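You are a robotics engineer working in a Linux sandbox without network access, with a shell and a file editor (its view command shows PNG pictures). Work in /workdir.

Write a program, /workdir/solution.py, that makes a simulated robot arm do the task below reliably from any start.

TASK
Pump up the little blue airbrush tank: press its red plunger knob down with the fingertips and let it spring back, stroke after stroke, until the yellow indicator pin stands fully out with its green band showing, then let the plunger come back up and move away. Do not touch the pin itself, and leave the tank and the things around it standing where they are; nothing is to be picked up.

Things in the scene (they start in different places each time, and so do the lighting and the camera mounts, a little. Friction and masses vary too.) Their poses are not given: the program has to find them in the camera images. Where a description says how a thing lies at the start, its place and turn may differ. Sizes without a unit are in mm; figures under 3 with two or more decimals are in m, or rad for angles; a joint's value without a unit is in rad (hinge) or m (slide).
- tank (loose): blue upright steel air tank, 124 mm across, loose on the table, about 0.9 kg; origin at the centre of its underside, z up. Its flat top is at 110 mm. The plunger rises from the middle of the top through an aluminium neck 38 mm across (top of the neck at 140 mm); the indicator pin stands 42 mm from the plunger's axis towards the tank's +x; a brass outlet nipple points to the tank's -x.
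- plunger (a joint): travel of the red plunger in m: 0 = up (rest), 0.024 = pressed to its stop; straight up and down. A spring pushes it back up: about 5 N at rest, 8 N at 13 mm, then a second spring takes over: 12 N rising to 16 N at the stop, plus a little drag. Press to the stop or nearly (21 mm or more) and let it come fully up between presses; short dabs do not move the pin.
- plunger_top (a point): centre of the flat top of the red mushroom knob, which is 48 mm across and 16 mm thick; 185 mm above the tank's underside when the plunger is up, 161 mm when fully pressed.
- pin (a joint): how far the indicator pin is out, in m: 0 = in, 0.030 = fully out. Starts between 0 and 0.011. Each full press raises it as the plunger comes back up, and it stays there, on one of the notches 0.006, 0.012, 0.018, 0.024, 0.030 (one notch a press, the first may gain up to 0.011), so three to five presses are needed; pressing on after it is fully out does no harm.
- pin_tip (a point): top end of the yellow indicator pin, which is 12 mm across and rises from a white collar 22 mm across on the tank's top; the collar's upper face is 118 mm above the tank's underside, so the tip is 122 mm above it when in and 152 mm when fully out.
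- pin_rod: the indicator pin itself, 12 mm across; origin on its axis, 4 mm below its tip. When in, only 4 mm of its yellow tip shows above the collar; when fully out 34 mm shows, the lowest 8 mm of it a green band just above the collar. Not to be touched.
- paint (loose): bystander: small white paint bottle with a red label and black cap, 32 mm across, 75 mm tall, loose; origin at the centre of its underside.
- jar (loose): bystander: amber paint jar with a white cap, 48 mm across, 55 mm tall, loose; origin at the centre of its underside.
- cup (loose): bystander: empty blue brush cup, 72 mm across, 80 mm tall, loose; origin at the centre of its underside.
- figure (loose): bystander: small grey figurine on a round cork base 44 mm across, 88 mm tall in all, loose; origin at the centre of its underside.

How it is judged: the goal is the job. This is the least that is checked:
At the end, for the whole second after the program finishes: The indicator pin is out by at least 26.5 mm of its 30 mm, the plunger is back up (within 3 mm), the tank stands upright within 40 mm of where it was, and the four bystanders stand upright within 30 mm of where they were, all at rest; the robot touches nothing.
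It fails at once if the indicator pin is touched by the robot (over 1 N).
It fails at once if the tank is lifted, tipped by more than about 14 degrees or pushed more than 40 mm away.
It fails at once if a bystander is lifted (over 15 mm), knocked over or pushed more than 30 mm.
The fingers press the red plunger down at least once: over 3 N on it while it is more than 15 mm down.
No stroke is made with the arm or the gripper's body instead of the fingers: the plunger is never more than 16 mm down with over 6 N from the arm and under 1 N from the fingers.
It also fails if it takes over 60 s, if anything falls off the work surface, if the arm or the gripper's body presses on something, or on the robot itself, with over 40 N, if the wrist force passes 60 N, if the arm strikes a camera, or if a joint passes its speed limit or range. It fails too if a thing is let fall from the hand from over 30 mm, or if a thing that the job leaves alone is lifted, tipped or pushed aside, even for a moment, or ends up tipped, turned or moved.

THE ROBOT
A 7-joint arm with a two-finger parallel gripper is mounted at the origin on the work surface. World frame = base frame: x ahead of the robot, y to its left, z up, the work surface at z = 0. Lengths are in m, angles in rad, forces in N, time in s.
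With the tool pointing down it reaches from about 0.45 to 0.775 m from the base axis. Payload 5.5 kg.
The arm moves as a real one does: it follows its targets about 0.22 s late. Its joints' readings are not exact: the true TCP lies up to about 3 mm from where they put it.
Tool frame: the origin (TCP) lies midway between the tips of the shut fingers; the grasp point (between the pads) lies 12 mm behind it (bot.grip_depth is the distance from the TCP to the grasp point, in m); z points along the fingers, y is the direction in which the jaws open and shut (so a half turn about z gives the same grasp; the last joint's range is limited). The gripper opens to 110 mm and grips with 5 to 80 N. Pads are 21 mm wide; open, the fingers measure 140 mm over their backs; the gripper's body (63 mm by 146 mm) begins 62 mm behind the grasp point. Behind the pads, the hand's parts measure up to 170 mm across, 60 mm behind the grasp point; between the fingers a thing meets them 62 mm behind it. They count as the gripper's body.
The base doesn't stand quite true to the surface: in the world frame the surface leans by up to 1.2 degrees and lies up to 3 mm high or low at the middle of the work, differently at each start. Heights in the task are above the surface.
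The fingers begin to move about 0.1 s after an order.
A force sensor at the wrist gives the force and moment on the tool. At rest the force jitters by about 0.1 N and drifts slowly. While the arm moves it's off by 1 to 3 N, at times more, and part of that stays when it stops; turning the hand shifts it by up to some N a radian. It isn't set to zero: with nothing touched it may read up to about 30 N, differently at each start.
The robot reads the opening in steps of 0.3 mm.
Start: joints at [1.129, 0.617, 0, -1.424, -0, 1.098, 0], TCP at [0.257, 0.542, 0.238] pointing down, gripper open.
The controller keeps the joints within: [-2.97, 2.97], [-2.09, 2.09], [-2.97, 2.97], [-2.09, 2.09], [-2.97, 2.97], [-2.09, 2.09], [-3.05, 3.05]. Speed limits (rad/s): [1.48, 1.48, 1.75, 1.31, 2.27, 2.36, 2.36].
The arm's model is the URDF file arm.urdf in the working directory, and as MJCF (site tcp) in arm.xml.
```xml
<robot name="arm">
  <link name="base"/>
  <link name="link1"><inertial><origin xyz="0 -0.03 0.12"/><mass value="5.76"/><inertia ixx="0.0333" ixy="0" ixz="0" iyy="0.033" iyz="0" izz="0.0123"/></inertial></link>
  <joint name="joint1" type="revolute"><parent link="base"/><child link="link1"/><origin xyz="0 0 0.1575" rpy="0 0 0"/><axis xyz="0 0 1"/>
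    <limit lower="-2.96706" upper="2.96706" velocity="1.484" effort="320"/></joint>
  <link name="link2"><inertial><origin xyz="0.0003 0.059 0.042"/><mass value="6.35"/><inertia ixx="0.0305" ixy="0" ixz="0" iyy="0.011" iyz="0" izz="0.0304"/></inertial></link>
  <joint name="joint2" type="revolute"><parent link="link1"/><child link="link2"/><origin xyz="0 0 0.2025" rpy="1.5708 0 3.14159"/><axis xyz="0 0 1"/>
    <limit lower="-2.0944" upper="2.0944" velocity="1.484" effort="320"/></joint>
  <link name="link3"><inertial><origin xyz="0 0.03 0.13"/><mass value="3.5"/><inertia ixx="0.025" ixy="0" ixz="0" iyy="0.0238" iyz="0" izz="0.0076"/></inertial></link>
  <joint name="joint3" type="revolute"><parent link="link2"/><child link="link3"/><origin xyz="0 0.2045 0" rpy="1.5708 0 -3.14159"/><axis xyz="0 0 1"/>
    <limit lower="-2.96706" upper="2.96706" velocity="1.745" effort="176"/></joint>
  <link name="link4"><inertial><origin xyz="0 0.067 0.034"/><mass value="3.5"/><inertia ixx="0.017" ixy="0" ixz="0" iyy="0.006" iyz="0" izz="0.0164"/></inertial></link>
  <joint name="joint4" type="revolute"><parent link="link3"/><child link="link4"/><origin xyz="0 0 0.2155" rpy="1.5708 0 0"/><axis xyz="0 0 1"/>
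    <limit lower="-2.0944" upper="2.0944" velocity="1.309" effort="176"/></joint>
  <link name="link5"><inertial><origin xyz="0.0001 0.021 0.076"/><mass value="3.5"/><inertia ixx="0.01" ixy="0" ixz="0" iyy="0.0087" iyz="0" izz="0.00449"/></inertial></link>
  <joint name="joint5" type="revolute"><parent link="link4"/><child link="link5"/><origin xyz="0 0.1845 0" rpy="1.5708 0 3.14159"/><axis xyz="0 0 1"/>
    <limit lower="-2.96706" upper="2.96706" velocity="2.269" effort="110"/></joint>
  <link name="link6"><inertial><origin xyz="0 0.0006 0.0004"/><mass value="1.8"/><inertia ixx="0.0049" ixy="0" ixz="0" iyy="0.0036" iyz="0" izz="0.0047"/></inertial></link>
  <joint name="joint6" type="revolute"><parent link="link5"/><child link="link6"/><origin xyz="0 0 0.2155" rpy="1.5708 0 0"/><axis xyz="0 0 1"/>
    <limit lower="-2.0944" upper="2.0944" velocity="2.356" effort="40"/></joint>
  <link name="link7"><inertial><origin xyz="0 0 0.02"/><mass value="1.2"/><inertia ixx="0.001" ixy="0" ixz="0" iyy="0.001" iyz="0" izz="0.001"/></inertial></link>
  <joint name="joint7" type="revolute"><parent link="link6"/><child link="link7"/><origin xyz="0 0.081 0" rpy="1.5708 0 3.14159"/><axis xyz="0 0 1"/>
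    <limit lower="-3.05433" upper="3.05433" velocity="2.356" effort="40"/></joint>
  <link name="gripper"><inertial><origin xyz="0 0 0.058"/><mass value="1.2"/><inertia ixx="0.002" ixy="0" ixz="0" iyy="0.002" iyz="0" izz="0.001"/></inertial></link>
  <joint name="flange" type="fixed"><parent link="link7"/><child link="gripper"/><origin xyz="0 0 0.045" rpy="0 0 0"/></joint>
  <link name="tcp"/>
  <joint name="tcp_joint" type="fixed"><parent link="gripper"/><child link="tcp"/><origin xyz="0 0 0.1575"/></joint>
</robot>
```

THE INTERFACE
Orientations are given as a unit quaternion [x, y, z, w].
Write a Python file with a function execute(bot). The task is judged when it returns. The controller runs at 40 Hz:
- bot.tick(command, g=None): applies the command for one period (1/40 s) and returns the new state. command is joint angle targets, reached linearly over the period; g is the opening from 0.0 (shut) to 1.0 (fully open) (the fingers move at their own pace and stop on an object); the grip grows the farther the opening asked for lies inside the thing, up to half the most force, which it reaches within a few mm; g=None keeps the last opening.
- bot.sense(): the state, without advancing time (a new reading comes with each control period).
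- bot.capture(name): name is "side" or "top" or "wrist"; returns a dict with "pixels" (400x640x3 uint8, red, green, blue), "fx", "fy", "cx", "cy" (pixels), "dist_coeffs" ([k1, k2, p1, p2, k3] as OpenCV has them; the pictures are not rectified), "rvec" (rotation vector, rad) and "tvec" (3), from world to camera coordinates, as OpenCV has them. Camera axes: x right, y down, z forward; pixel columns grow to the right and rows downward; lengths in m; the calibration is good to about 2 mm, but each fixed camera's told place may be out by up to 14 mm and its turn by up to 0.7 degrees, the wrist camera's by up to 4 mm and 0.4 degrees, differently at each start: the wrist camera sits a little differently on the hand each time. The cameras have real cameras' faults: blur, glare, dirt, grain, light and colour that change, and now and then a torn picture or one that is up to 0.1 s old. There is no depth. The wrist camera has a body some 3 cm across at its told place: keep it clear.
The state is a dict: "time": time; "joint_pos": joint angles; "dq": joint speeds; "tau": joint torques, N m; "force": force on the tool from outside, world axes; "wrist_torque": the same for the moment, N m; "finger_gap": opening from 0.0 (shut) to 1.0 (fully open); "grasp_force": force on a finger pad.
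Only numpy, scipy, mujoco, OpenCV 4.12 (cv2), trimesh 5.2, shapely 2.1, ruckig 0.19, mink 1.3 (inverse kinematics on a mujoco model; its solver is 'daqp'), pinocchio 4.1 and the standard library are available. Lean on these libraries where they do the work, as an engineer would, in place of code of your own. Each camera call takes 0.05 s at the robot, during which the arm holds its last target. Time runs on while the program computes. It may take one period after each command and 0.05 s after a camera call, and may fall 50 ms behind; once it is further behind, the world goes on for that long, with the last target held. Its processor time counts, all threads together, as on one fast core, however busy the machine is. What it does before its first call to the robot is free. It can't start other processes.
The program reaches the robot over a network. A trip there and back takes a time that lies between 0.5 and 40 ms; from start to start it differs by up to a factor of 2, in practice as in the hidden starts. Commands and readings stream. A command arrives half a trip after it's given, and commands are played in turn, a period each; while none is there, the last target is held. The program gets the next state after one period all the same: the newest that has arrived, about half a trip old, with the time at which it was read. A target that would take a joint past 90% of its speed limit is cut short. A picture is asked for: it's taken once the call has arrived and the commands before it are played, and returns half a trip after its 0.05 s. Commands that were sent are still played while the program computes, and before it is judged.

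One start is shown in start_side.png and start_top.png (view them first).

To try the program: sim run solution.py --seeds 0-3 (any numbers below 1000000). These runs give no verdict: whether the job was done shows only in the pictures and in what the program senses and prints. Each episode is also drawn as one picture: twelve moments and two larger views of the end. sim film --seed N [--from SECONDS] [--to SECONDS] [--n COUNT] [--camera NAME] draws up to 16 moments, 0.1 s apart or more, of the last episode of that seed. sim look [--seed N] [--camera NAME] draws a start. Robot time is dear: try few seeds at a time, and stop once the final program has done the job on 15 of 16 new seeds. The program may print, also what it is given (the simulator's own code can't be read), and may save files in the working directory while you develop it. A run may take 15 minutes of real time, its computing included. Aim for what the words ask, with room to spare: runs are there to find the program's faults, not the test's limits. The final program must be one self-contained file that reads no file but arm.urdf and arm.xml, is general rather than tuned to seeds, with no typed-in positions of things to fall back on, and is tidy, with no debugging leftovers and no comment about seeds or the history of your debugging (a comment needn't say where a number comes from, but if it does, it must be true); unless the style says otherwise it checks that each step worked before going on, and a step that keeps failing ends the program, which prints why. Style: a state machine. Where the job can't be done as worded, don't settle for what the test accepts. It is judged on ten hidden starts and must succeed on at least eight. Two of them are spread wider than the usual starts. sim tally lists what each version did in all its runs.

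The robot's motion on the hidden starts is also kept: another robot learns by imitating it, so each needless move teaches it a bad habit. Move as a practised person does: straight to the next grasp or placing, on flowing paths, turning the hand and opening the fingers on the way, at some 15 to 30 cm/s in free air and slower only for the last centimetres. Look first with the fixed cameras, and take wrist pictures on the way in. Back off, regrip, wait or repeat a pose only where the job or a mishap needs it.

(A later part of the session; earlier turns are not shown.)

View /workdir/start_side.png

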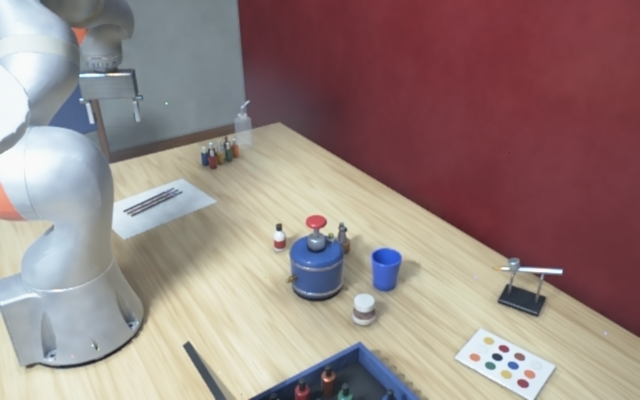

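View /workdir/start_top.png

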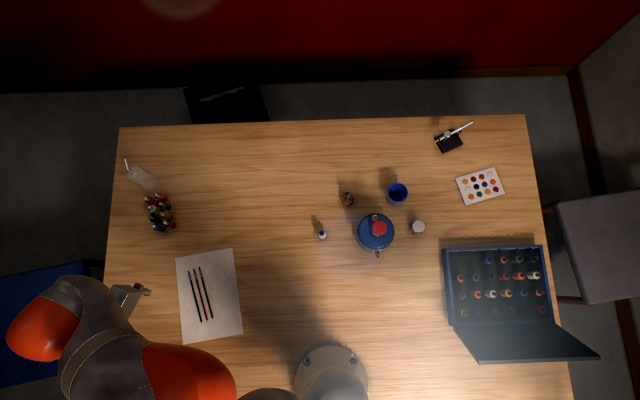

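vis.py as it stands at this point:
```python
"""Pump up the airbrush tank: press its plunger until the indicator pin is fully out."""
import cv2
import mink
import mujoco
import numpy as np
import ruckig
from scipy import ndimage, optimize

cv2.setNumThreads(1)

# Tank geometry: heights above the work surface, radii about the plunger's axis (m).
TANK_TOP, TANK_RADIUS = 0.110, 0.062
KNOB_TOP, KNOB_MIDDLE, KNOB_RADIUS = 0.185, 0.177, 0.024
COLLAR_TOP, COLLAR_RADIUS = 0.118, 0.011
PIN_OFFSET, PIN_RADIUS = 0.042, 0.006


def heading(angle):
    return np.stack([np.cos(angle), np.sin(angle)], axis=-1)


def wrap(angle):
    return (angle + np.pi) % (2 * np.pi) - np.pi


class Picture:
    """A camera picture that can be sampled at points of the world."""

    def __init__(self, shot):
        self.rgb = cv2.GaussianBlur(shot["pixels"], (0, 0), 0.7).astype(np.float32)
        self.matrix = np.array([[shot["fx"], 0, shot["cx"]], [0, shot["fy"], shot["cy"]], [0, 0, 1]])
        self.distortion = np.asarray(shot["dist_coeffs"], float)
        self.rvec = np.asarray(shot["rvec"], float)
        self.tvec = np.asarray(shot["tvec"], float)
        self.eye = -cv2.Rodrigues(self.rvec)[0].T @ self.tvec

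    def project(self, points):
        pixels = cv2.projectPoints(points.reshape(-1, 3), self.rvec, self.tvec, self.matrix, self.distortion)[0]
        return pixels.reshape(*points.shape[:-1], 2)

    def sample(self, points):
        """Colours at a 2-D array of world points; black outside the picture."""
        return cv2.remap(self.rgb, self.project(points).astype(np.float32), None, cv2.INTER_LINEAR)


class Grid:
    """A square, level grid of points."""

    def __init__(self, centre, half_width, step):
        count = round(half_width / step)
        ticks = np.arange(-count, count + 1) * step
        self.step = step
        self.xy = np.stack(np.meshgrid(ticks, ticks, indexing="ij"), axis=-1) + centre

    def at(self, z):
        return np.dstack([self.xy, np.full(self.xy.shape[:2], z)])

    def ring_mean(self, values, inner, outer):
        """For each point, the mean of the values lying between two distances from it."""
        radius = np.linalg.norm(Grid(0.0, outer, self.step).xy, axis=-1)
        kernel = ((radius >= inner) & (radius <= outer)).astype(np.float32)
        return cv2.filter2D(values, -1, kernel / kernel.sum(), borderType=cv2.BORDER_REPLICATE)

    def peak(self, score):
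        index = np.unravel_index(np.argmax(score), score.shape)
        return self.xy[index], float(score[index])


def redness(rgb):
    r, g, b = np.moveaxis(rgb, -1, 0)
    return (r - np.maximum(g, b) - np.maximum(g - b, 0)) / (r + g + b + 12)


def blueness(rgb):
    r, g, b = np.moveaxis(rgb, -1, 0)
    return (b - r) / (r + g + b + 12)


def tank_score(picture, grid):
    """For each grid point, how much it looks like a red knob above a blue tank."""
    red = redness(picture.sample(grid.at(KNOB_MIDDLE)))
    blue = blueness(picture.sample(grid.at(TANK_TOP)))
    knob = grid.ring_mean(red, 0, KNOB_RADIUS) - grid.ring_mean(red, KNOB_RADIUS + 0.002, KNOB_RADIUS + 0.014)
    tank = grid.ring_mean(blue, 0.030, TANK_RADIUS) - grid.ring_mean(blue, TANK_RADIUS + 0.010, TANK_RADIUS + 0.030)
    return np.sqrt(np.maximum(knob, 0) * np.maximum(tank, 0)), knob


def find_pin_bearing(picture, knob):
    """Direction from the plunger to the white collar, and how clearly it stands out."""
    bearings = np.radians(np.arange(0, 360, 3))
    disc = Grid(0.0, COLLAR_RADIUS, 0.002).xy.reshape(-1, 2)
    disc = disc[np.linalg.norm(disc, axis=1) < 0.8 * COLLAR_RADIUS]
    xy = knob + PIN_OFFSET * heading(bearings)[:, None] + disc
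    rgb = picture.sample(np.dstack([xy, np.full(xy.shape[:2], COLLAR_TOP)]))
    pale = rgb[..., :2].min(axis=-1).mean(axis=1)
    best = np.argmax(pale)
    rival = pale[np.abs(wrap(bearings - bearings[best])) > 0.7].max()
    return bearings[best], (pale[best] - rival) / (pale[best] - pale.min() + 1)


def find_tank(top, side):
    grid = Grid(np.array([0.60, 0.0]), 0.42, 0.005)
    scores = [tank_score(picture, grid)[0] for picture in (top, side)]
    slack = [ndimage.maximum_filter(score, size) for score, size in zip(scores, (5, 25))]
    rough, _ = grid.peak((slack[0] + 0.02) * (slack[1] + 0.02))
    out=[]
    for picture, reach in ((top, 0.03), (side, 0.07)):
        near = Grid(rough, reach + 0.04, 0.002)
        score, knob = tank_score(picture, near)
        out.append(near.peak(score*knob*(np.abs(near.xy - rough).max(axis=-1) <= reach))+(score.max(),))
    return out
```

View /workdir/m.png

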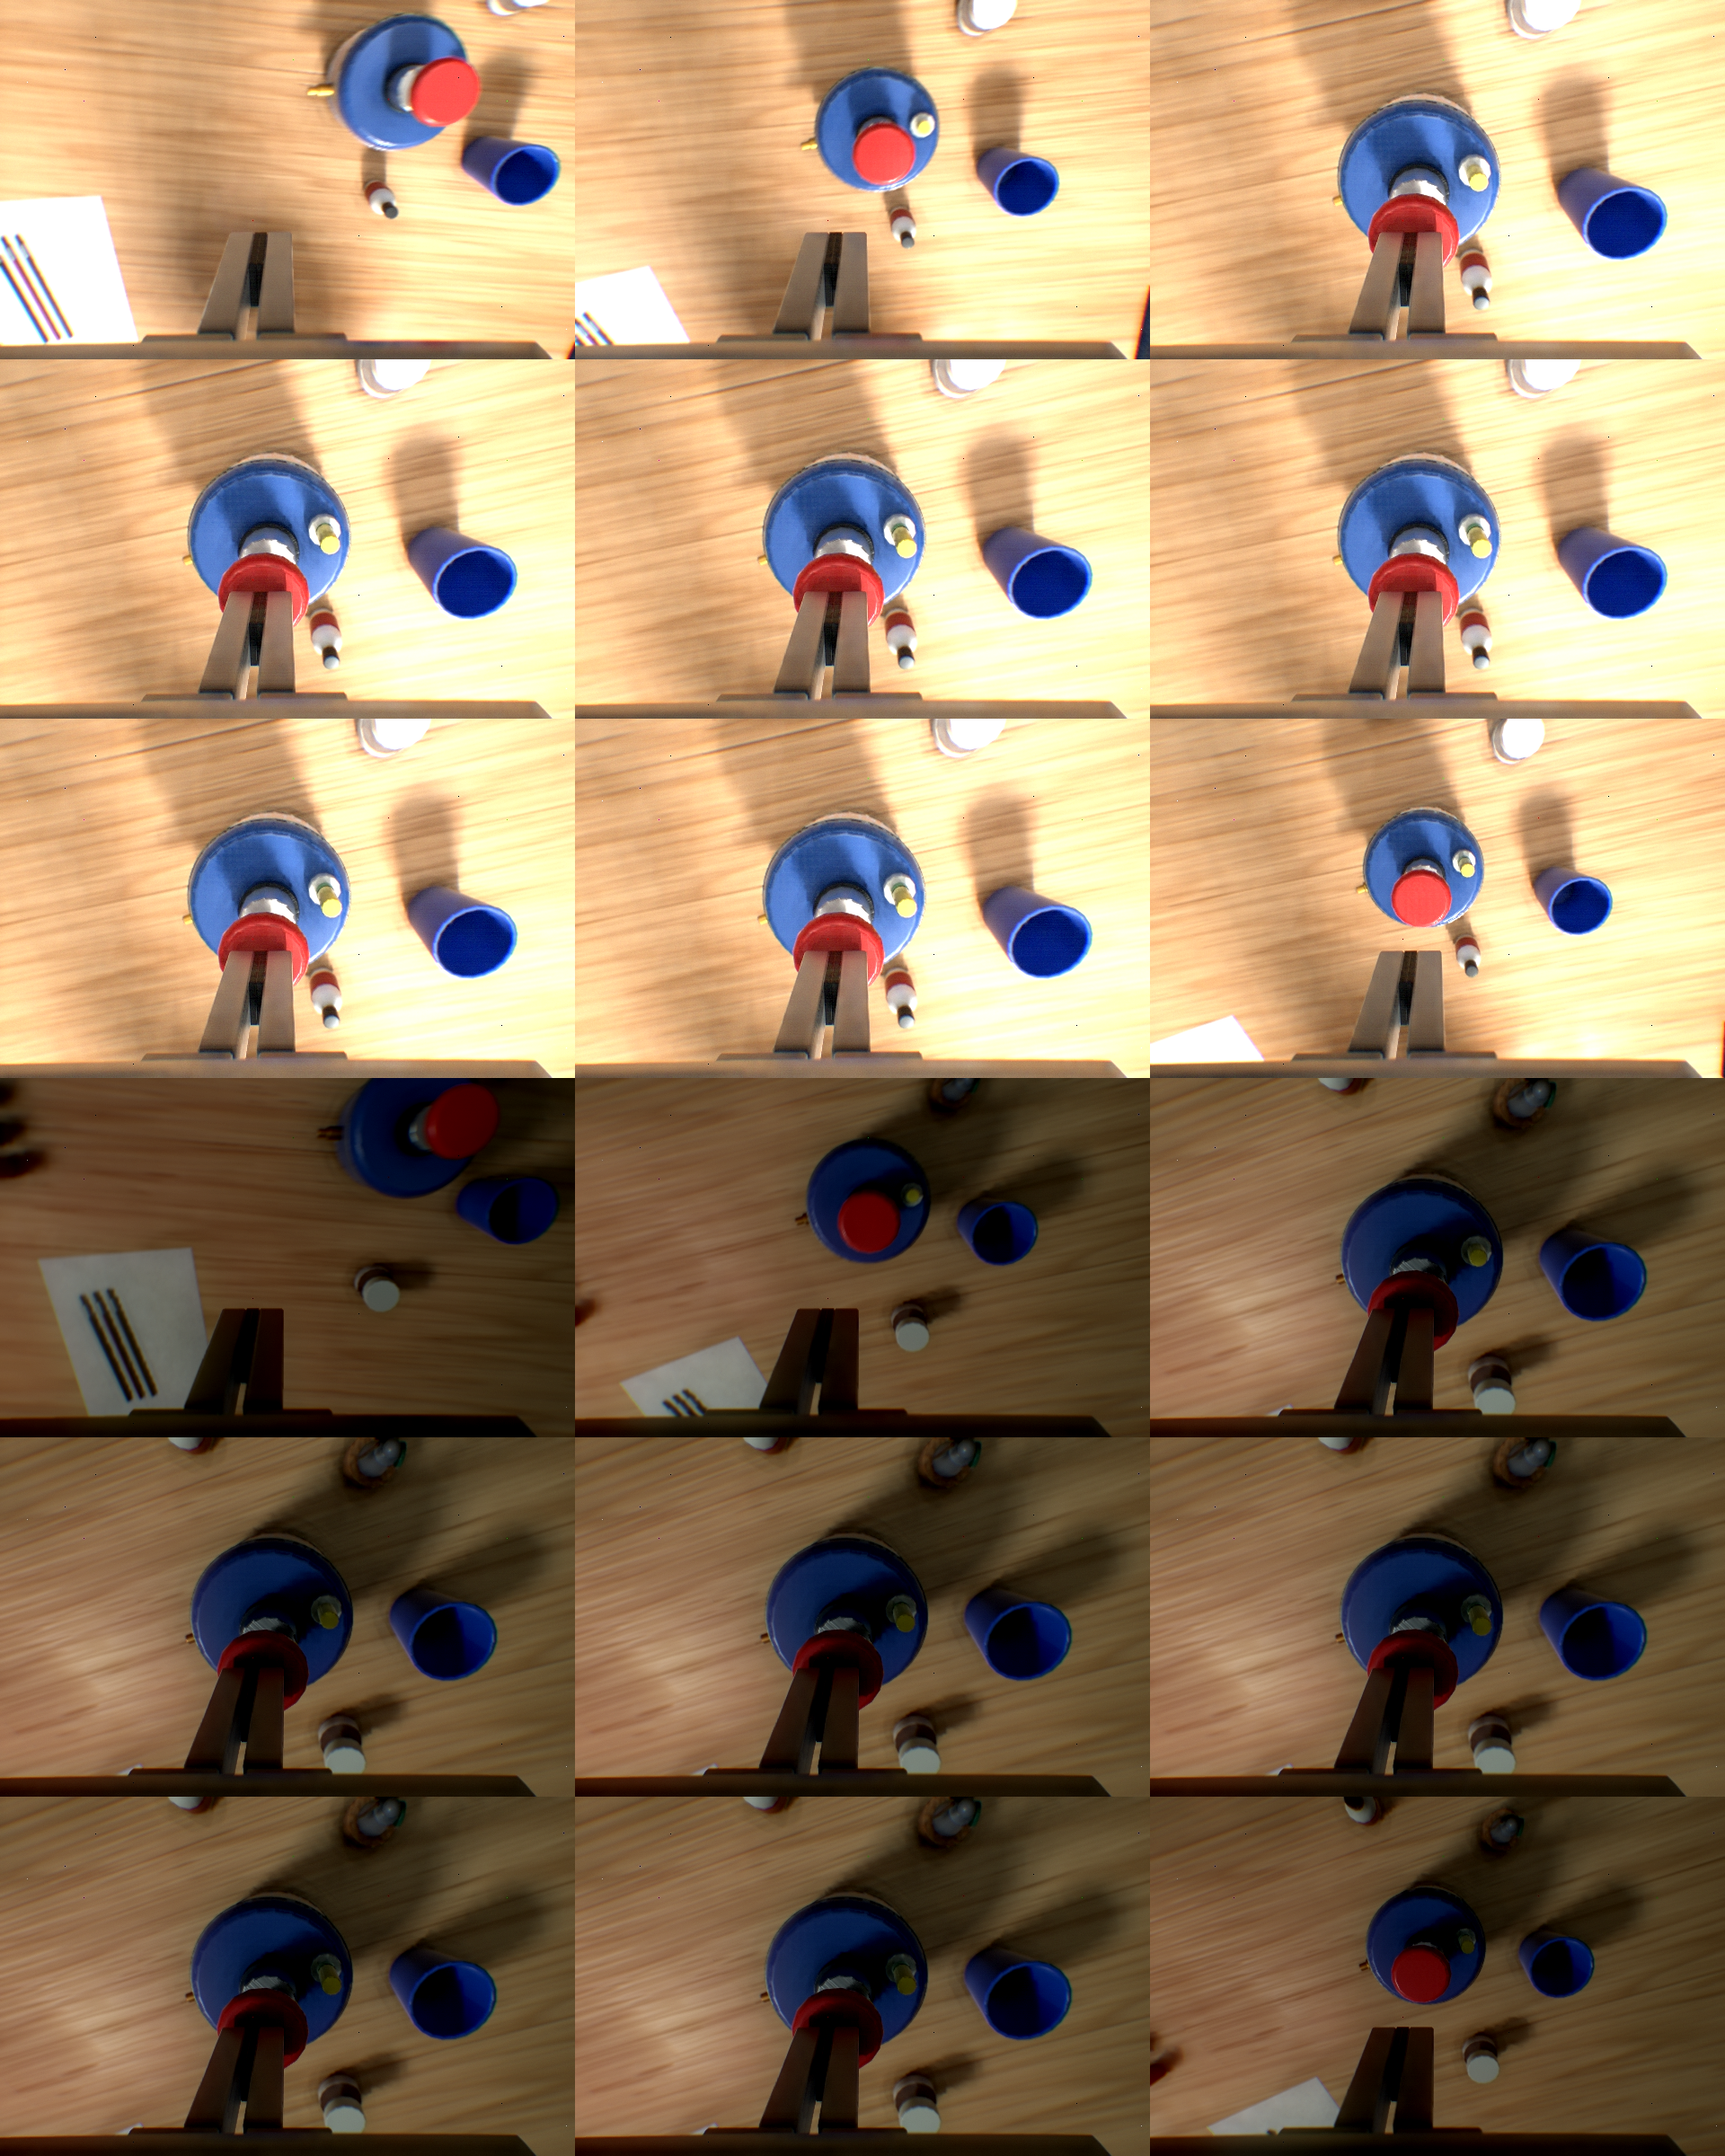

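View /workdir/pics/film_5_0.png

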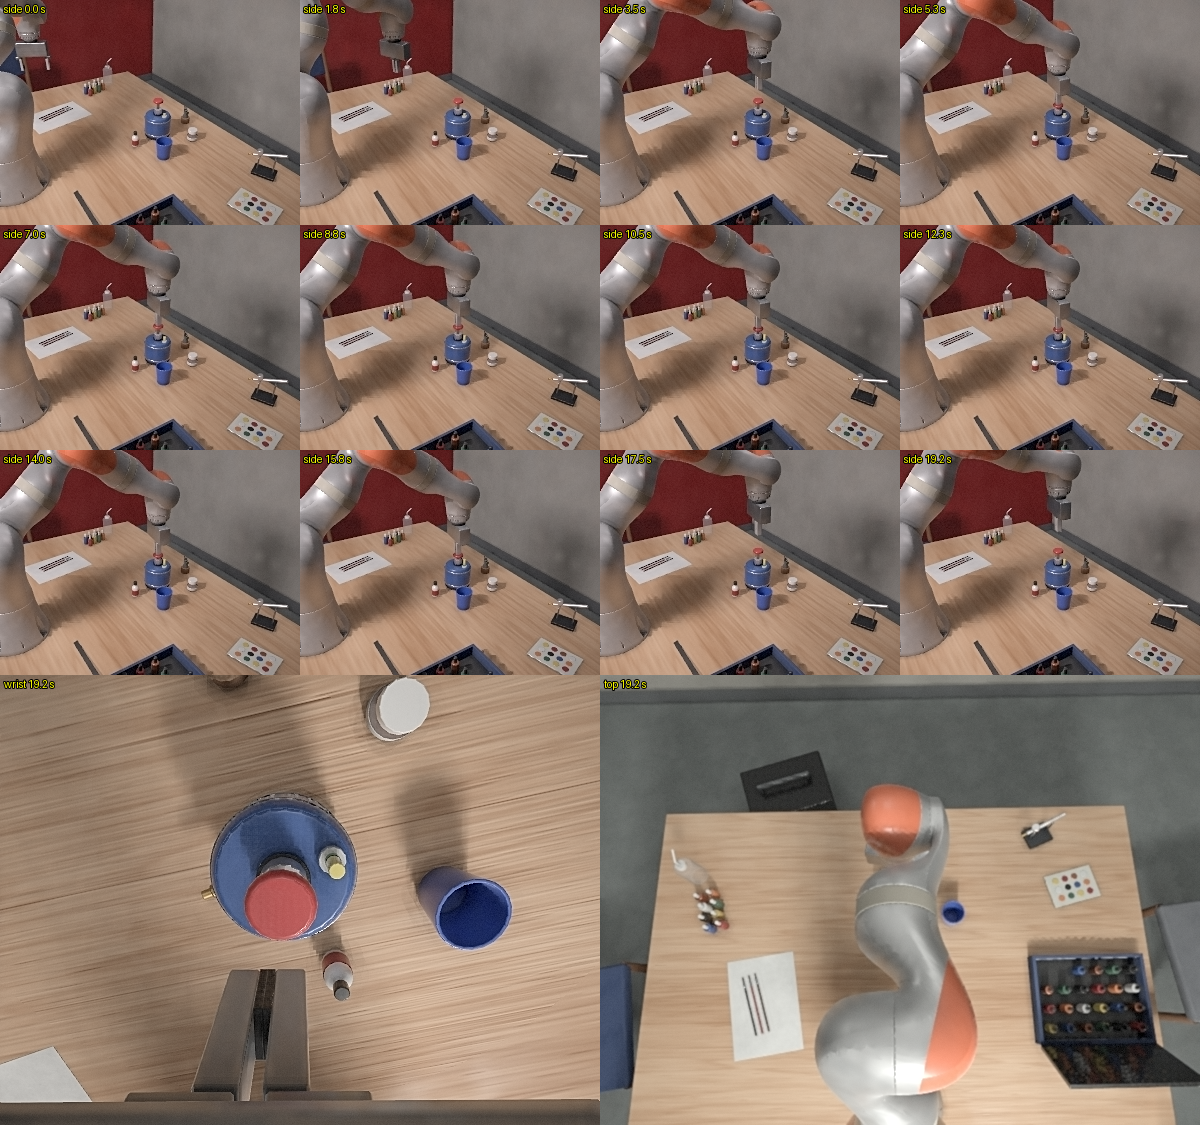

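```bash
cd /workdir; python3 -c "
import pickle,glob,cv2,numpy as np
rows=[]
for f,(x,y) in zip(sorted(glob.glob('data/r_*')),((363,196),(364,196))):
    log,sh=pickle.load(open(f,'rb'))
    r=[]
    for s in sh[4:10]:
        c=s[2]['pixels'][y-35:y+35,x-35:x+35,::-1].astype(float); c=np.clip(c*250/np.percentile(c,99),0,255).astype('uint8')
        r.append(cv2.resize(c,(315,315),interpolation=cv2.INTER_CUBIC))
    rows.append(np.hstack(r))
cv2.imwrite('m.png',np.vstack(rows))
"
```

View /workdir/m.png

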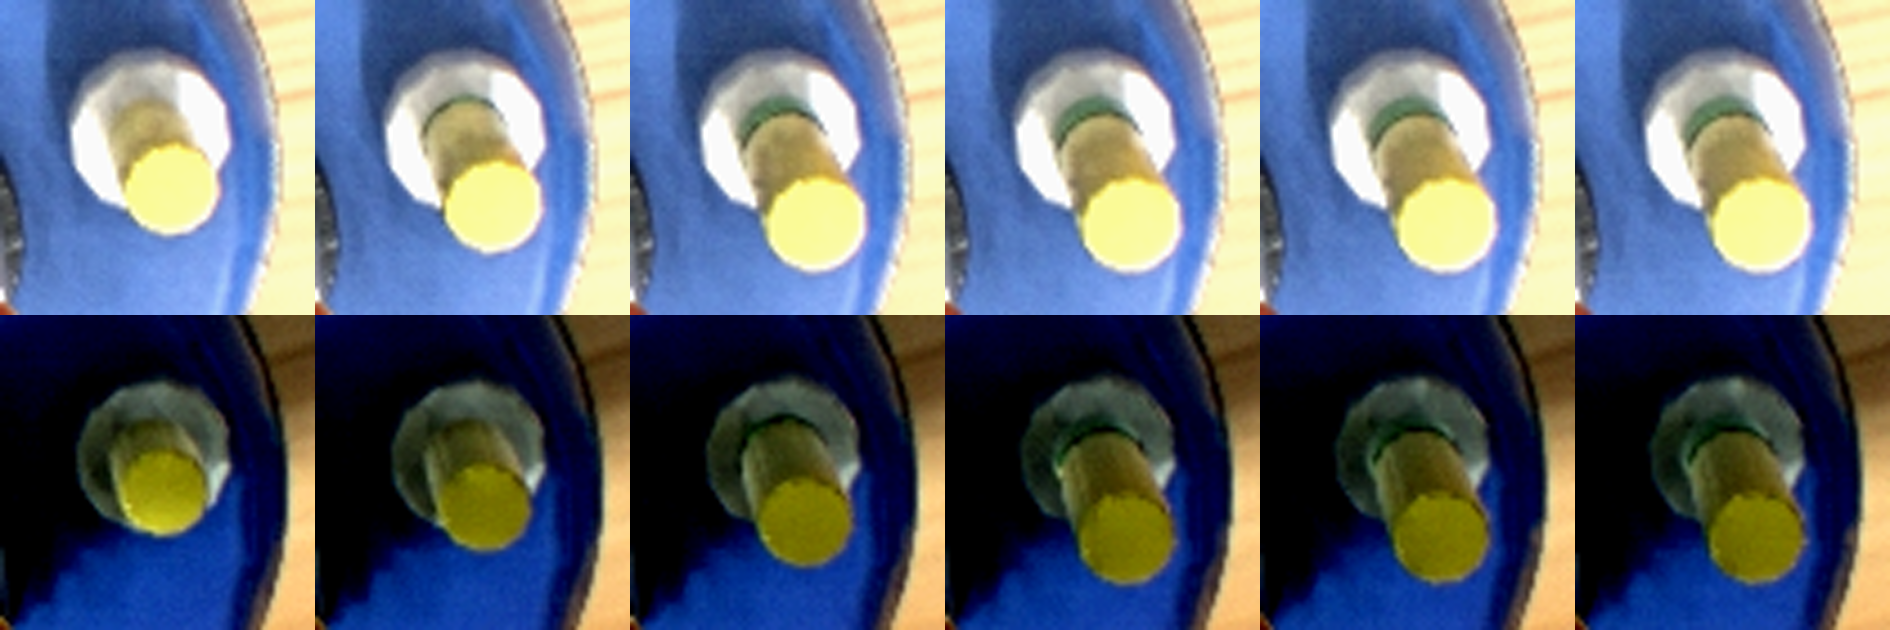

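```bash
cd /workdir; cat > solution.py <<'E'
"""Pump up the airbrush tank: press its plunger until the indicator pin is fully out.

States:  LOCATE -> APPROACH -> ALIGN -> FIRST_PRESS -> RELEASE -> READ_PIN -> LEAVE
                                                          ^          |
                                                          +- PRESS <-+

The fixed cameras find the tank and the wrist camera centres the shut fingertips on
the knob. The wrist force gives the knob's height and checks every stroke. The hand
is turned so that the wrist camera can read the pin at the top of each stroke.
"""
from collections import deque, namedtuple

import cv2
import mink
import mujoco
import numpy as np
import ruckig
from scipy import ndimage, optimize

cv2.setNumThreads(1)

# The tank: heights above the work surface, radii and travels (m).
TANK_TOP, TANK_RADIUS = 0.110, 0.062
KNOB_TOP, KNOB_MIDDLE, KNOB_RADIUS = 0.185, 0.177, 0.024
COLLAR_TOP, COLLAR_RADIUS = 0.118, 0.011
PIN_OFFSET, PIN_RADIUS = 0.042, 0.006
PIN_STUB, PIN_TRAVEL, PIN_NOTCH, BAND_HEIGHT = 0.004, 0.030, 0.006, 0.008
STROKE = 0.024
ENOUGH_STROKES = 5          # this many full strokes bring the pin out from any start

# Motion (m, s, rad).
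PERIOD = 1 / 40
CRUISE_HEIGHT = KNOB_TOP + 0.100
HEIGHT_DOUBT = 0.014        # how far the knob may be from its nominal height
FULL_DEPTH = 0.022          # a press is full from this depth on
CLEARANCE = 0.006           # lift above the knob between strokes
AIR_SPEED, STROKE_SPEED, TOUCH_SPEED = 0.18, 0.09, 0.04
PIN_VIEW = np.radians([60, 85])  # angles about the plunger, camera to pin, that show the pin well

# Upward load on the fingertips (N).
TOUCH_LOAD, PRESSED_LOAD, STOP_LOAD, SIDE_LOAD = 2.5, 9.0, 21.0, 15.0

# Vision scores and patience.
MIN_TANK_SCORE, MIN_BEARING_SCORE, MIN_PIN_FIT, MIN_GREEN = 0.05, 0.2, 0.6, 0.1
MAX_LOOKS, MAX_STROKES = 4, 9

PinReading = namedtuple("PinReading", "travel green fit")


class Failure(Exception):
    """A step could not be done; the message says why."""


def heading(angle):
    return np.stack([np.cos(angle), np.sin(angle)], axis=-1)


def bearing_of(vector):
    return np.arctan2(vector[1], vector[0])


def wrap(angle):
    return (angle + np.pi) % (2 * np.pi) - np.pi


def at_height(xy, z):
    return np.dstack([xy, np.full(xy.shape[:2], z)])


# ---------------------------------------------------------------- vision

class Picture:
    """A camera picture that can be sampled at points of the world."""

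    def __init__(self, shot):
        self.rgb = cv2.GaussianBlur(shot["pixels"].astype(np.float32), (0, 0), 0.6)
        self.matrix = np.array([[shot["fx"], 0, shot["cx"]], [0, shot["fy"], shot["cy"]], [0, 0, 1]])
        self.distortion = np.asarray(shot["dist_coeffs"], float)
        self.rvec = np.asarray(shot["rvec"], float).ravel()
        self.tvec = np.asarray(shot["tvec"], float).ravel()
        self.eye = -cv2.Rodrigues(self.rvec)[0].T @ self.tvec

    def sample(self, xy, z):
        """Colours at a 2-D array of places, all at height z; black outside the picture."""
        points = at_height(xy, z).reshape(-1, 3)
        pixels = cv2.projectPoints(points, self.rvec, self.tvec, self.matrix, self.distortion)[0]
        return cv2.remap(self.rgb, pixels.reshape(xy.shape).astype(np.float32), None, cv2.INTER_LINEAR)


class Grid:
    """A square grid of places in the horizontal plane."""

    def __init__(self, centre, half_width, step):
        count = round(half_width / step)
        ticks = np.arange(-count, count + 1) * step
        self.step = step
        self.xy = np.stack(np.meshgrid(ticks, ticks, indexing="ij"), axis=-1) + centre

    def distance(self, place):
        return np.linalg.norm(self.xy - place, axis=-1)

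    def ring_mean(self, values, inner, outer):
        """For each place, the mean of the values lying between two distances from it."""
        radius = Grid(0.0, outer, self.step).distance(0.0)
        kernel = ((radius >= inner) & (radius <= outer)).astype(np.float32)
        return cv2.filter2D(values, -1, kernel / kernel.sum(), borderType=cv2.BORDER_REPLICATE)

    def best(self, score):
        return np.unravel_index(np.argmax(score), score.shape)


def redness(rgb):
    r, g, b = np.moveaxis(rgb, -1, 0)
    return (r - np.maximum(g, b) - np.maximum(g - b, 0)) / (r + g + b + 12)


def blueness(rgb):
    r, g, b = np.moveaxis(rgb, -1, 0)
    return (b - r) / (r + g + b + 12)


def tank_scores(picture, grid):
    """For each place: how much it looks like a red knob over a blue tank, and like the knob alone."""
    red = redness(picture.sample(grid.xy, KNOB_MIDDLE))
    blue = blueness(picture.sample(grid.xy, TANK_TOP))
    knob = grid.ring_mean(red, 0, KNOB_RADIUS) - grid.ring_mean(red, KNOB_RADIUS + 0.002, KNOB_RADIUS + 0.014)
    tank = grid.ring_mean(blue, 0.030, TANK_RADIUS) - grid.ring_mean(blue, TANK_RADIUS + 0.010, TANK_RADIUS + 0.030)
    return np.sqrt(np.maximum(knob, 0) * np.maximum(tank, 0)), knob


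def find_knob(picture, guess, reach, step=0.002):
    """The plunger's axis within reach of a guess, or None if it is not seen."""
    grid = Grid(guess, reach + TANK_RADIUS, step)
    score, knob = tank_scores(picture, grid)
    score *= grid.distance(guess) <= reach
    best = grid.best(score * knob)
    return grid.xy[best] if score[best] > MIN_TANK_SCORE else None


def search_table(top, side):
    """Rough place of the tank, on which both fixed cameras agree to within their errors."""
    grid = Grid(np.array([0.60, 0.0]), 0.42, 0.005)  # spans the arm's reach ahead of it
    agreement = 1.0
    for picture, slack in ((top, 5), (side, 25)):
        score = tank_scores(picture, grid)[0]
        agreement = agreement * (ndimage.maximum_filter(score, slack) + 0.02)
    return grid.xy[grid.best(agreement)]


def find_pin_bearing(picture, knob):
    """Direction from the plunger to the pin's white collar, or None if none stands out."""
    bearings = np.radians(np.arange(0, 360, 3))
    patch = Grid(0.0, COLLAR_RADIUS, 0.002)
    disc = patch.xy[patch.distance(0.0) < 0.8 * COLLAR_RADIUS]
    rgb = picture.sample(knob + PIN_OFFSET * heading(bearings)[:, None] + disc, COLLAR_TOP)
    pale = rgb[..., :2].min(axis=-1).mean(axis=1)
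    best = np.argmax(pale)
    rival = pale[np.abs(wrap(bearings - bearings[best])) > 0.7].max()
    stands_out = (pale[best] - rival) / (pale[best] - pale.min() + 1) > MIN_BEARING_SCORE
    return bearings[best] if stands_out else None


class PinModel:
    """The collar and pin as a camera sees them, drawn on the plane of the collar's face."""

    SOFTNESS = 0.0004

    def __init__(self, eye, collar_height):
        self.eye = eye[:2]
        self.range = eye[2] - collar_height

    def inside(self, distance):
        return 0.5 + 0.5 * np.tanh(-distance / (2 * self.SOFTNESS))

    def rod(self, xy, foot, low, high):
        """Signed distance to the outline of the pin between two heights above the collar."""
        grow = self.range / (self.range - np.array([low, high])) - 1
        away = foot - self.eye
        offset = xy - foot
        along = np.clip(offset @ away / (away @ away), *grow)
        return np.linalg.norm(offset - along[..., None] * away, axis=-1) - PIN_RADIUS * (1 + along)

    def parts(self, xy, foot, travel):
        """How much of each place shows the tip, the pin's side, the collar and the tank."""
        length = PIN_STUB + travel
        tip = self.inside(self.rod(xy, foot, length, length))
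        pin = np.maximum(tip, self.inside(self.rod(xy, foot, 0, length)))
        both = np.maximum(pin, self.inside(np.linalg.norm(xy - foot, axis=-1) - COLLAR_RADIUS))
        return np.stack([tip, pin - tip, both - pin, 1 - both], axis=-1)


def read_pin(picture, knob, bearing, collar_height):
    """Fit the pin's model to a wrist picture: its travel, its band's greenness and the fit's quality."""
    model = PinModel(picture.eye, collar_height)
    guess = knob + PIN_OFFSET * heading(bearing)
    grid = Grid(guess, 0.036, 0.0006)
    rgb = picture.sample(grid.xy, collar_height)
    brightness = rgb.sum(axis=-1, keepdims=True)
    colour = rgb / (brightness + 0.3 * np.median(brightness) + 3)

    # Coarse: slide a template for each notch over the picture's yellowness.
    yellow = colour[..., :2].min(axis=-1) - colour[..., 2]
    patch = Grid(guess, 0.024, grid.step)
    shifts = Grid(guess, 0.012, grid.step)
    matches = []
    for travel in np.arange(PIN_NOTCH, PIN_TRAVEL + 1e-6, PIN_NOTCH):
        template = (model.parts(patch.xy, guess, travel) @ [1, 1, 0.6, 0]).astype(np.float32)
        near = (model.rod(patch.xy, guess, 0, PIN_STUB + PIN_TRAVEL) < 0.003) | (patch.distance(guess) < 0.015)
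        match = np.nan_to_num(cv2.matchTemplate(yellow, template, cv2.TM_CCOEFF_NORMED, mask=near.astype(np.uint8)))
        matches.append((match.max(), *shifts.xy[shifts.best(match)], travel))
    start = np.array(max(matches)[1:])

    # Fine: move the outlines until each part is as even in colour as it can be.
    foot = start[:2]
    near = (model.rod(grid.xy, foot, 0, PIN_STUB + PIN_TRAVEL) < 0.003) | (grid.distance(foot) < 0.014)
    near &= grid.distance(knob + foot - guess) < TANK_RADIUS - 0.002
    xy, seen = grid.xy[near], colour[near].astype(float)

    def residual(mm):
        parts = model.parts(xy, mm[:2] / 1000, mm[2] / 1000)
        return (seen - parts @ np.linalg.lstsq(parts, seen, rcond=None)[0]).ravel()

    fit = optimize.least_squares(residual, start * 1000, max_nfev=12, xtol=1e-5, ftol=1e-4)
    foot, travel = fit.x[:2] / 1000, fit.x[2] / 1000
    quality = 1 - 2 * fit.cost / (np.sum((seen - seen.mean(axis=0)) ** 2) + 1e-9)

    # The band: green against red on the pin's near side, just above the collar and higher up.
    flank = foot + PIN_RADIUS * heading(bearing_of(model.eye - foot) + np.linspace(-0.8, 0.8, 15))[None]

    def greenness(height):
        r, g, _ = picture.sample(flank, collar_height + height).mean(axis=(0, 1))
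        return (g - r) / (g + r + 4)

    return PinReading(travel, greenness(0.65 * BAND_HEIGHT) - greenness(2.2 * BAND_HEIGHT), quality)


# ---------------------------------------------------------------- motion

class Track:
    """A jerk-limited trajectory whose goal can be changed on the way."""

    def __init__(self, start, speed, acceleration, jerk):
        self.generator = ruckig.Ruckig(len(start), PERIOD)
        self.input = ruckig.InputParameter(len(start))
        self.output = ruckig.OutputParameter(len(start))
        self.input.current_position = self.input.target_position = list(start)
        self.input.max_velocity = speed
        self.input.max_acceleration = acceleration
        self.input.max_jerk = jerk
        self.input.synchronization = ruckig.Synchronization.Phase
        self.arrived = True

    @property
    def position(self):
        return np.array(self.input.current_position)

    def aim(self, goal, speed=None, end_speed=0.0):
        self.input.target_position = list(goal)
        self.input.target_velocity = [end_speed] * len(goal)
        if speed is not None:
            self.input.max_velocity = [speed] * len(goal)
        self.arrived = False

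    def advance(self):
        self.arrived = self.generator.update(self.input, self.output) == ruckig.Result.Finished
        self.output.pass_to_input(self.input)
        return self.position


class Arm:
    """The arm with its tool pointing down and its fingers shut; yaw is the wrist camera's side."""

    def __init__(self, bot):
        self.bot = bot
        self.model = mujoco.MjModel.from_xml_path("arm.xml")
        self.data = mujoco.MjData(self.model)
        self.config = mink.Configuration(self.model)
        self.tool_task = mink.FrameTask("tcp", "site", position_cost=1.0, orientation_cost=0.5)
        self.elbow_task = mink.PostureTask(self.model, cost=[0, 0, 0.05, 0, 0, 0, 0])
        self.elbow_task.set_target(np.zeros(self.model.nq))
        self.limits = [mink.ConfigurationLimit(self.model, min_distance_from_limits=0.03)]
        self.forces = deque(maxlen=6)
        self.force_zero = np.zeros(3)

        self.take(bot.sense())
        self.config.update(self.data.qpos.copy())
        yaw = bearing_of(-self.data.site("tcp").xmat.reshape(3, 3)[:, 0])
        self.level = Track([*self.tcp[:2], yaw], [0.25, 0.25, 1.2], [0.6, 0.6, 3.0], [4.0, 4.0, 20.0])
        self.height = Track([self.tcp[2]], [AIR_SPEED], [0.7], [8.0])

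    def take(self, state):
        self.state = state
        self.forces.append(np.asarray(state["force"], float))
        self.data.qpos[:] = state["joint_pos"]
        mujoco.mj_kinematics(self.model, self.data)
        self.tcp = self.data.site("tcp").xpos.copy()

    def zero_force(self, samples):
        self.force_zero = np.median(list(self.forces)[-samples:], axis=0)

    @property
    def force(self):
        return self.forces[-1] - self.force_zero

    def step(self):
        """Follow the tracks for one control period."""
        x, y, yaw = self.level.advance()
        z, = self.height.advance()
        down = mink.SO3.from_z_radians(yaw) @ mink.SO3.from_y_radians(np.pi)
        self.tool_task.set_target(mink.SE3.from_rotation_and_translation(down, np.array([x, y, z])))
        for _ in range(2):
            velocity = mink.solve_ik(self.config, [self.tool_task, self.elbow_task], PERIOD, "daqp",
                                     damping=1e-6, limits=self.limits)
            self.config.integrate_inplace(velocity, PERIOD)
        self.take(self.bot.tick(self.config.q, 0.0))

    def steps(self, seconds, what):
        """Step for as long as the caller loops; fail if that takes too long."""
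        for _ in range(round(seconds / PERIOD)):
            self.step()
            yield
        raise Failure(f"timed out {what}")

    def until(self, condition, seconds, what):
        steps = self.steps(seconds, what)
        while not condition():
            next(steps)


# ---------------------------------------------------------------- the job

class Pump:
    """The state machine: each state is a method that returns the next state."""

    def __init__(self, bot):
        self.bot = bot
        self.arm = Arm(bot)
        self.knob = None            # plunger's axis (x, y)
        self.pin_bearing = None     # direction from that axis to the pin
        self.yaw = None             # hand's yaw for pressing
        self.camera_skew = 0.0      # direction from the TCP to the wrist camera, less the yaw
        self.knob_top = None        # TCP height at which the fingertips touch the knob
        self.strokes = 0
        self.full_strokes = 0
        self.pressed_fully = False

    def run(self):
        state = self.locate
        try:
            while state is not None:
                state = state()
        except Failure as failure:
            print(f"Stopped in {state.__name__}: {failure}")
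            self.withdraw()

    def look(self, camera):
        return Picture(self.bot.capture(camera))

    def head_for_knob(self):
        self.arm.level.aim([*self.knob, self.yaw])

    def turn_to_pin(self, picture, knob, slack=0.0):
        """Find the pin and turn the yaw by the least amount that gives a good view of it."""
        self.pin_bearing = find_pin_bearing(picture, knob)
        if self.pin_bearing is None:  # only the knob can hide it
            self.pin_bearing = bearing_of(knob - picture.eye[:2])
        angle = wrap(self.pin_bearing - self.yaw - self.camera_skew)
        turn = angle - np.copysign(np.clip(abs(angle), *PIN_VIEW), angle)
        if abs(turn) > slack:
            self.yaw += turn

    def locate(self):
        """Find the tank and its pin with the fixed cameras."""
        wrist = self.look("wrist")
        self.camera_skew = wrap(bearing_of(wrist.eye - self.arm.tcp) - self.arm.level.position[2])
        for _ in range(MAX_LOOKS):
            top, side = self.look("top"), self.look("side")
            rough = search_table(top, side)
            for picture, reach in ((top, 0.03), (side, 0.09)):
                self.knob = find_knob(picture, rough, reach)
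                if self.knob is not None:
                    self.yaw = bearing_of(self.knob)
                    self.turn_to_pin(picture, self.knob)
                    return self.approach
        raise Failure("the fixed cameras do not show the tank")

    def approach(self):
        """Swing over the tank, shutting the fingers, and correct the aim on the way in."""
        arm = self.arm
        self.head_for_knob()
        arm.height.aim([CRUISE_HEIGHT])
        arm.until(lambda: np.linalg.norm(arm.level.position[:2] - self.knob) < 0.04, 8, "moving to the tank")
        knob = find_knob(self.look("wrist"), self.knob, 0.08, step=0.003)
        if knob is not None:
            self.knob = knob
            self.head_for_knob()
        if arm.state["finger_gap"] > 0.05:
            raise Failure("the fingers did not shut")
        return self.align

    def align(self):
        """Start down, and centre on the knob from a wrist picture taken straight above it."""
        arm = self.arm
        arm.until(lambda: np.linalg.norm(arm.tcp[:2] - self.knob) < 0.025, 3, "moving over the knob")
        arm.height.aim([KNOB_TOP + 0.03])
        for _ in range(MAX_LOOKS):
            arm.until(lambda: np.linalg.norm(arm.tcp[:2] - self.knob) < 0.008, 3, "centring on the knob")
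            picture = self.look("wrist")
            knob = find_knob(picture, self.knob, 0.04)
            if knob is not None:
                shift, self.knob = np.linalg.norm(knob - self.knob), knob
                if shift < 0.018:
                    self.turn_to_pin(picture, knob, slack=0.25)
                    self.head_for_knob()
                    return self.first_press
                self.head_for_knob()
            arm.height.aim([CRUISE_HEIGHT - 0.02])
            arm.until(lambda: arm.height.arrived and arm.level.arrived, 3, "moving for another look")
        raise Failure("the wrist camera gives no steady view of the knob")

    def first_press(self):
        """Come down on the knob, feel its height, and carry on into a full press."""
        arm = self.arm
        arm.until(lambda: abs(arm.level.position[2] - self.yaw) < 0.15, 4, "turning the hand")
        gate = KNOB_TOP + HEIGHT_DOUBT
        arm.height.aim([gate], end_speed=-TOUCH_SPEED)
        arm.until(lambda: arm.height.arrived, 3, "coming down to the knob")
        arm.height.aim([gate - STROKE], speed=TOUCH_SPEED)
        arm.until(lambda: arm.tcp[2] < gate + 0.002, 2, "coming down to the knob")
        arm.zero_force(6)

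        self.knob_top = gate
        above = arm.tcp[2]
        for _ in arm.steps(4, "feeling for the knob"):
            if arm.force[2] < TOUCH_LOAD:  # still free, so the knob is yet to come
                self.knob_top = arm.tcp[2] - (above - arm.tcp[2]) / 2
                if self.knob_top < KNOB_TOP - HEIGHT_DOUBT:
                    raise Failure("the fingertips did not meet the knob")
                arm.height.aim([self.knob_top - STROKE])
            above = arm.tcp[2]
            if self.at_bottom():
                return self.release

    def press(self):
        """Push the knob down to just short of its stop."""
        self.arm.height.aim([self.knob_top - STROKE], speed=STROKE_SPEED)
        self.arm.until(self.at_bottom, 3, "pressing the plunger")
        return self.release

    def at_bottom(self):
        """Whether the press is over; if so, note whether it was a full one."""
        z, force = self.arm.tcp[2], self.arm.force
        if np.linalg.norm(force[:2]) > SIDE_LOAD:
            raise Failure("the fingertips are pushed sideways")
        if force[2] > STOP_LOAD:
            if self.knob_top - z < STROKE / 2:
                raise Failure("the plunger does not give way")
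            self.knob_top = z + STROKE
        if self.knob_top - z < FULL_DEPTH:
            return False
        self.pressed_fully = force[2] > PRESSED_LOAD
        return True

    def release(self):
        """Let the spring bring the knob up, and check that it followed the fingertips all the way."""
        arm = self.arm
        arm.height.aim([self.knob_top + CLEARANCE], speed=STROKE_SPEED)
        followed_to = arm.tcp[2]
        for _ in arm.steps(3, "letting the plunger up"):
            if arm.force[2] > TOUCH_LOAD:
                followed_to = arm.tcp[2]
            if arm.tcp[2] > self.knob_top + CLEARANCE / 2:
                break
        self.strokes += 1
        self.came_up = followed_to > self.knob_top - 0.003
        self.full_strokes += bool(self.pressed_fully and self.came_up)
        arm.zero_force(2)
        return self.read_pin

    def read_pin(self):
        """Look at the pin and decide whether another stroke is needed."""
        pin = None
        for _ in range(2):
            reading = read_pin(self.look("wrist"), self.knob, self.pin_bearing,
                               self.knob_top - KNOB_TOP + COLLAR_TOP)
            if reading.fit > MIN_PIN_FIT:
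                pin = reading
                break
        seen = "not readable" if pin is None else f"{1000 * pin.travel:.1f} mm out, green {pin.green:.2f}"
        print(f"Stroke {self.strokes} ({self.full_strokes} full): pin {seen}")

        long_enough = pin is not None and pin.travel > PIN_TRAVEL - PIN_NOTCH / 2
        if self.came_up and long_enough and pin.green > MIN_GREEN:
            print("The pin is fully out with its green band showing.")
            return self.leave
        if self.came_up and self.full_strokes >= ENOUGH_STROKES and (pin is None or long_enough):
            print("Enough full strokes were felt, but the camera could not confirm the green band.")
            return self.leave
        if self.strokes >= MAX_STROKES:
            raise Failure(f"the job is not done after {self.strokes} strokes")
        return self.press

    def leave(self):
        """Lift the hand clear of the tank."""
        self.withdraw()
        if self.arm.tcp[2] < CRUISE_HEIGHT - 0.01:
            print("The hand did not rise clear of the tank.")
        return None

    def withdraw(self):
        arm = self.arm
        if self.knob is None:
            return
        arm.height.aim([CRUISE_HEIGHT], speed=AIR_SPEED)
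        for _ in range(round(3 / PERIOD)):
            arm.step()
            if arm.height.arrived and arm.tcp[2] > CRUISE_HEIGHT - 0.003:
                break


def execute(bot):
    Pump(bot).run()
E
cat > t2.py <<'E'
from solution import *
import pickle,glob,time
for f,k,b,z in zip(sorted(glob.glob('data/r_*')),([.6445,-.007],[.6255,.109]),(276,270),(.1864,.1832)):
    log,sh=pickle.load(open(f,'rb'))
    print(max(s['grasp_force'] for c,s in log))
    for s in sh[4:10]:
        t=time.time();r=read_pin(Picture(s[2]),np.array(k),np.radians(b),z-.067);print(np.round([r.travel*1e3,r.green,r.fit,time.time()-t],3))
E
OMP_NUM_THREADS=1 python3 t2.py
```

```text
14.3665467514802
[1.8599e+01 1.8000e-02 8.9100e-01 1.7600e-01]
[24.345  0.039  0.883  0.129]
[30.179  0.148  0.868  0.12 ]
[30.453  0.146  0.865  0.13 ]
[30.505  0.141  0.866  0.13 ]
[30.528  0.137  0.865  0.121]
13.76112989622925
[12.667  0.065  0.707  0.168]
[17.527  0.052  0.723  0.148]
[22.228  0.19   0.726  0.112]
[28.034  0.35   0.716  0.127]
[28.004  0.338  0.734  0.11 ]
[27.813  0.382  0.74   0.123]
```

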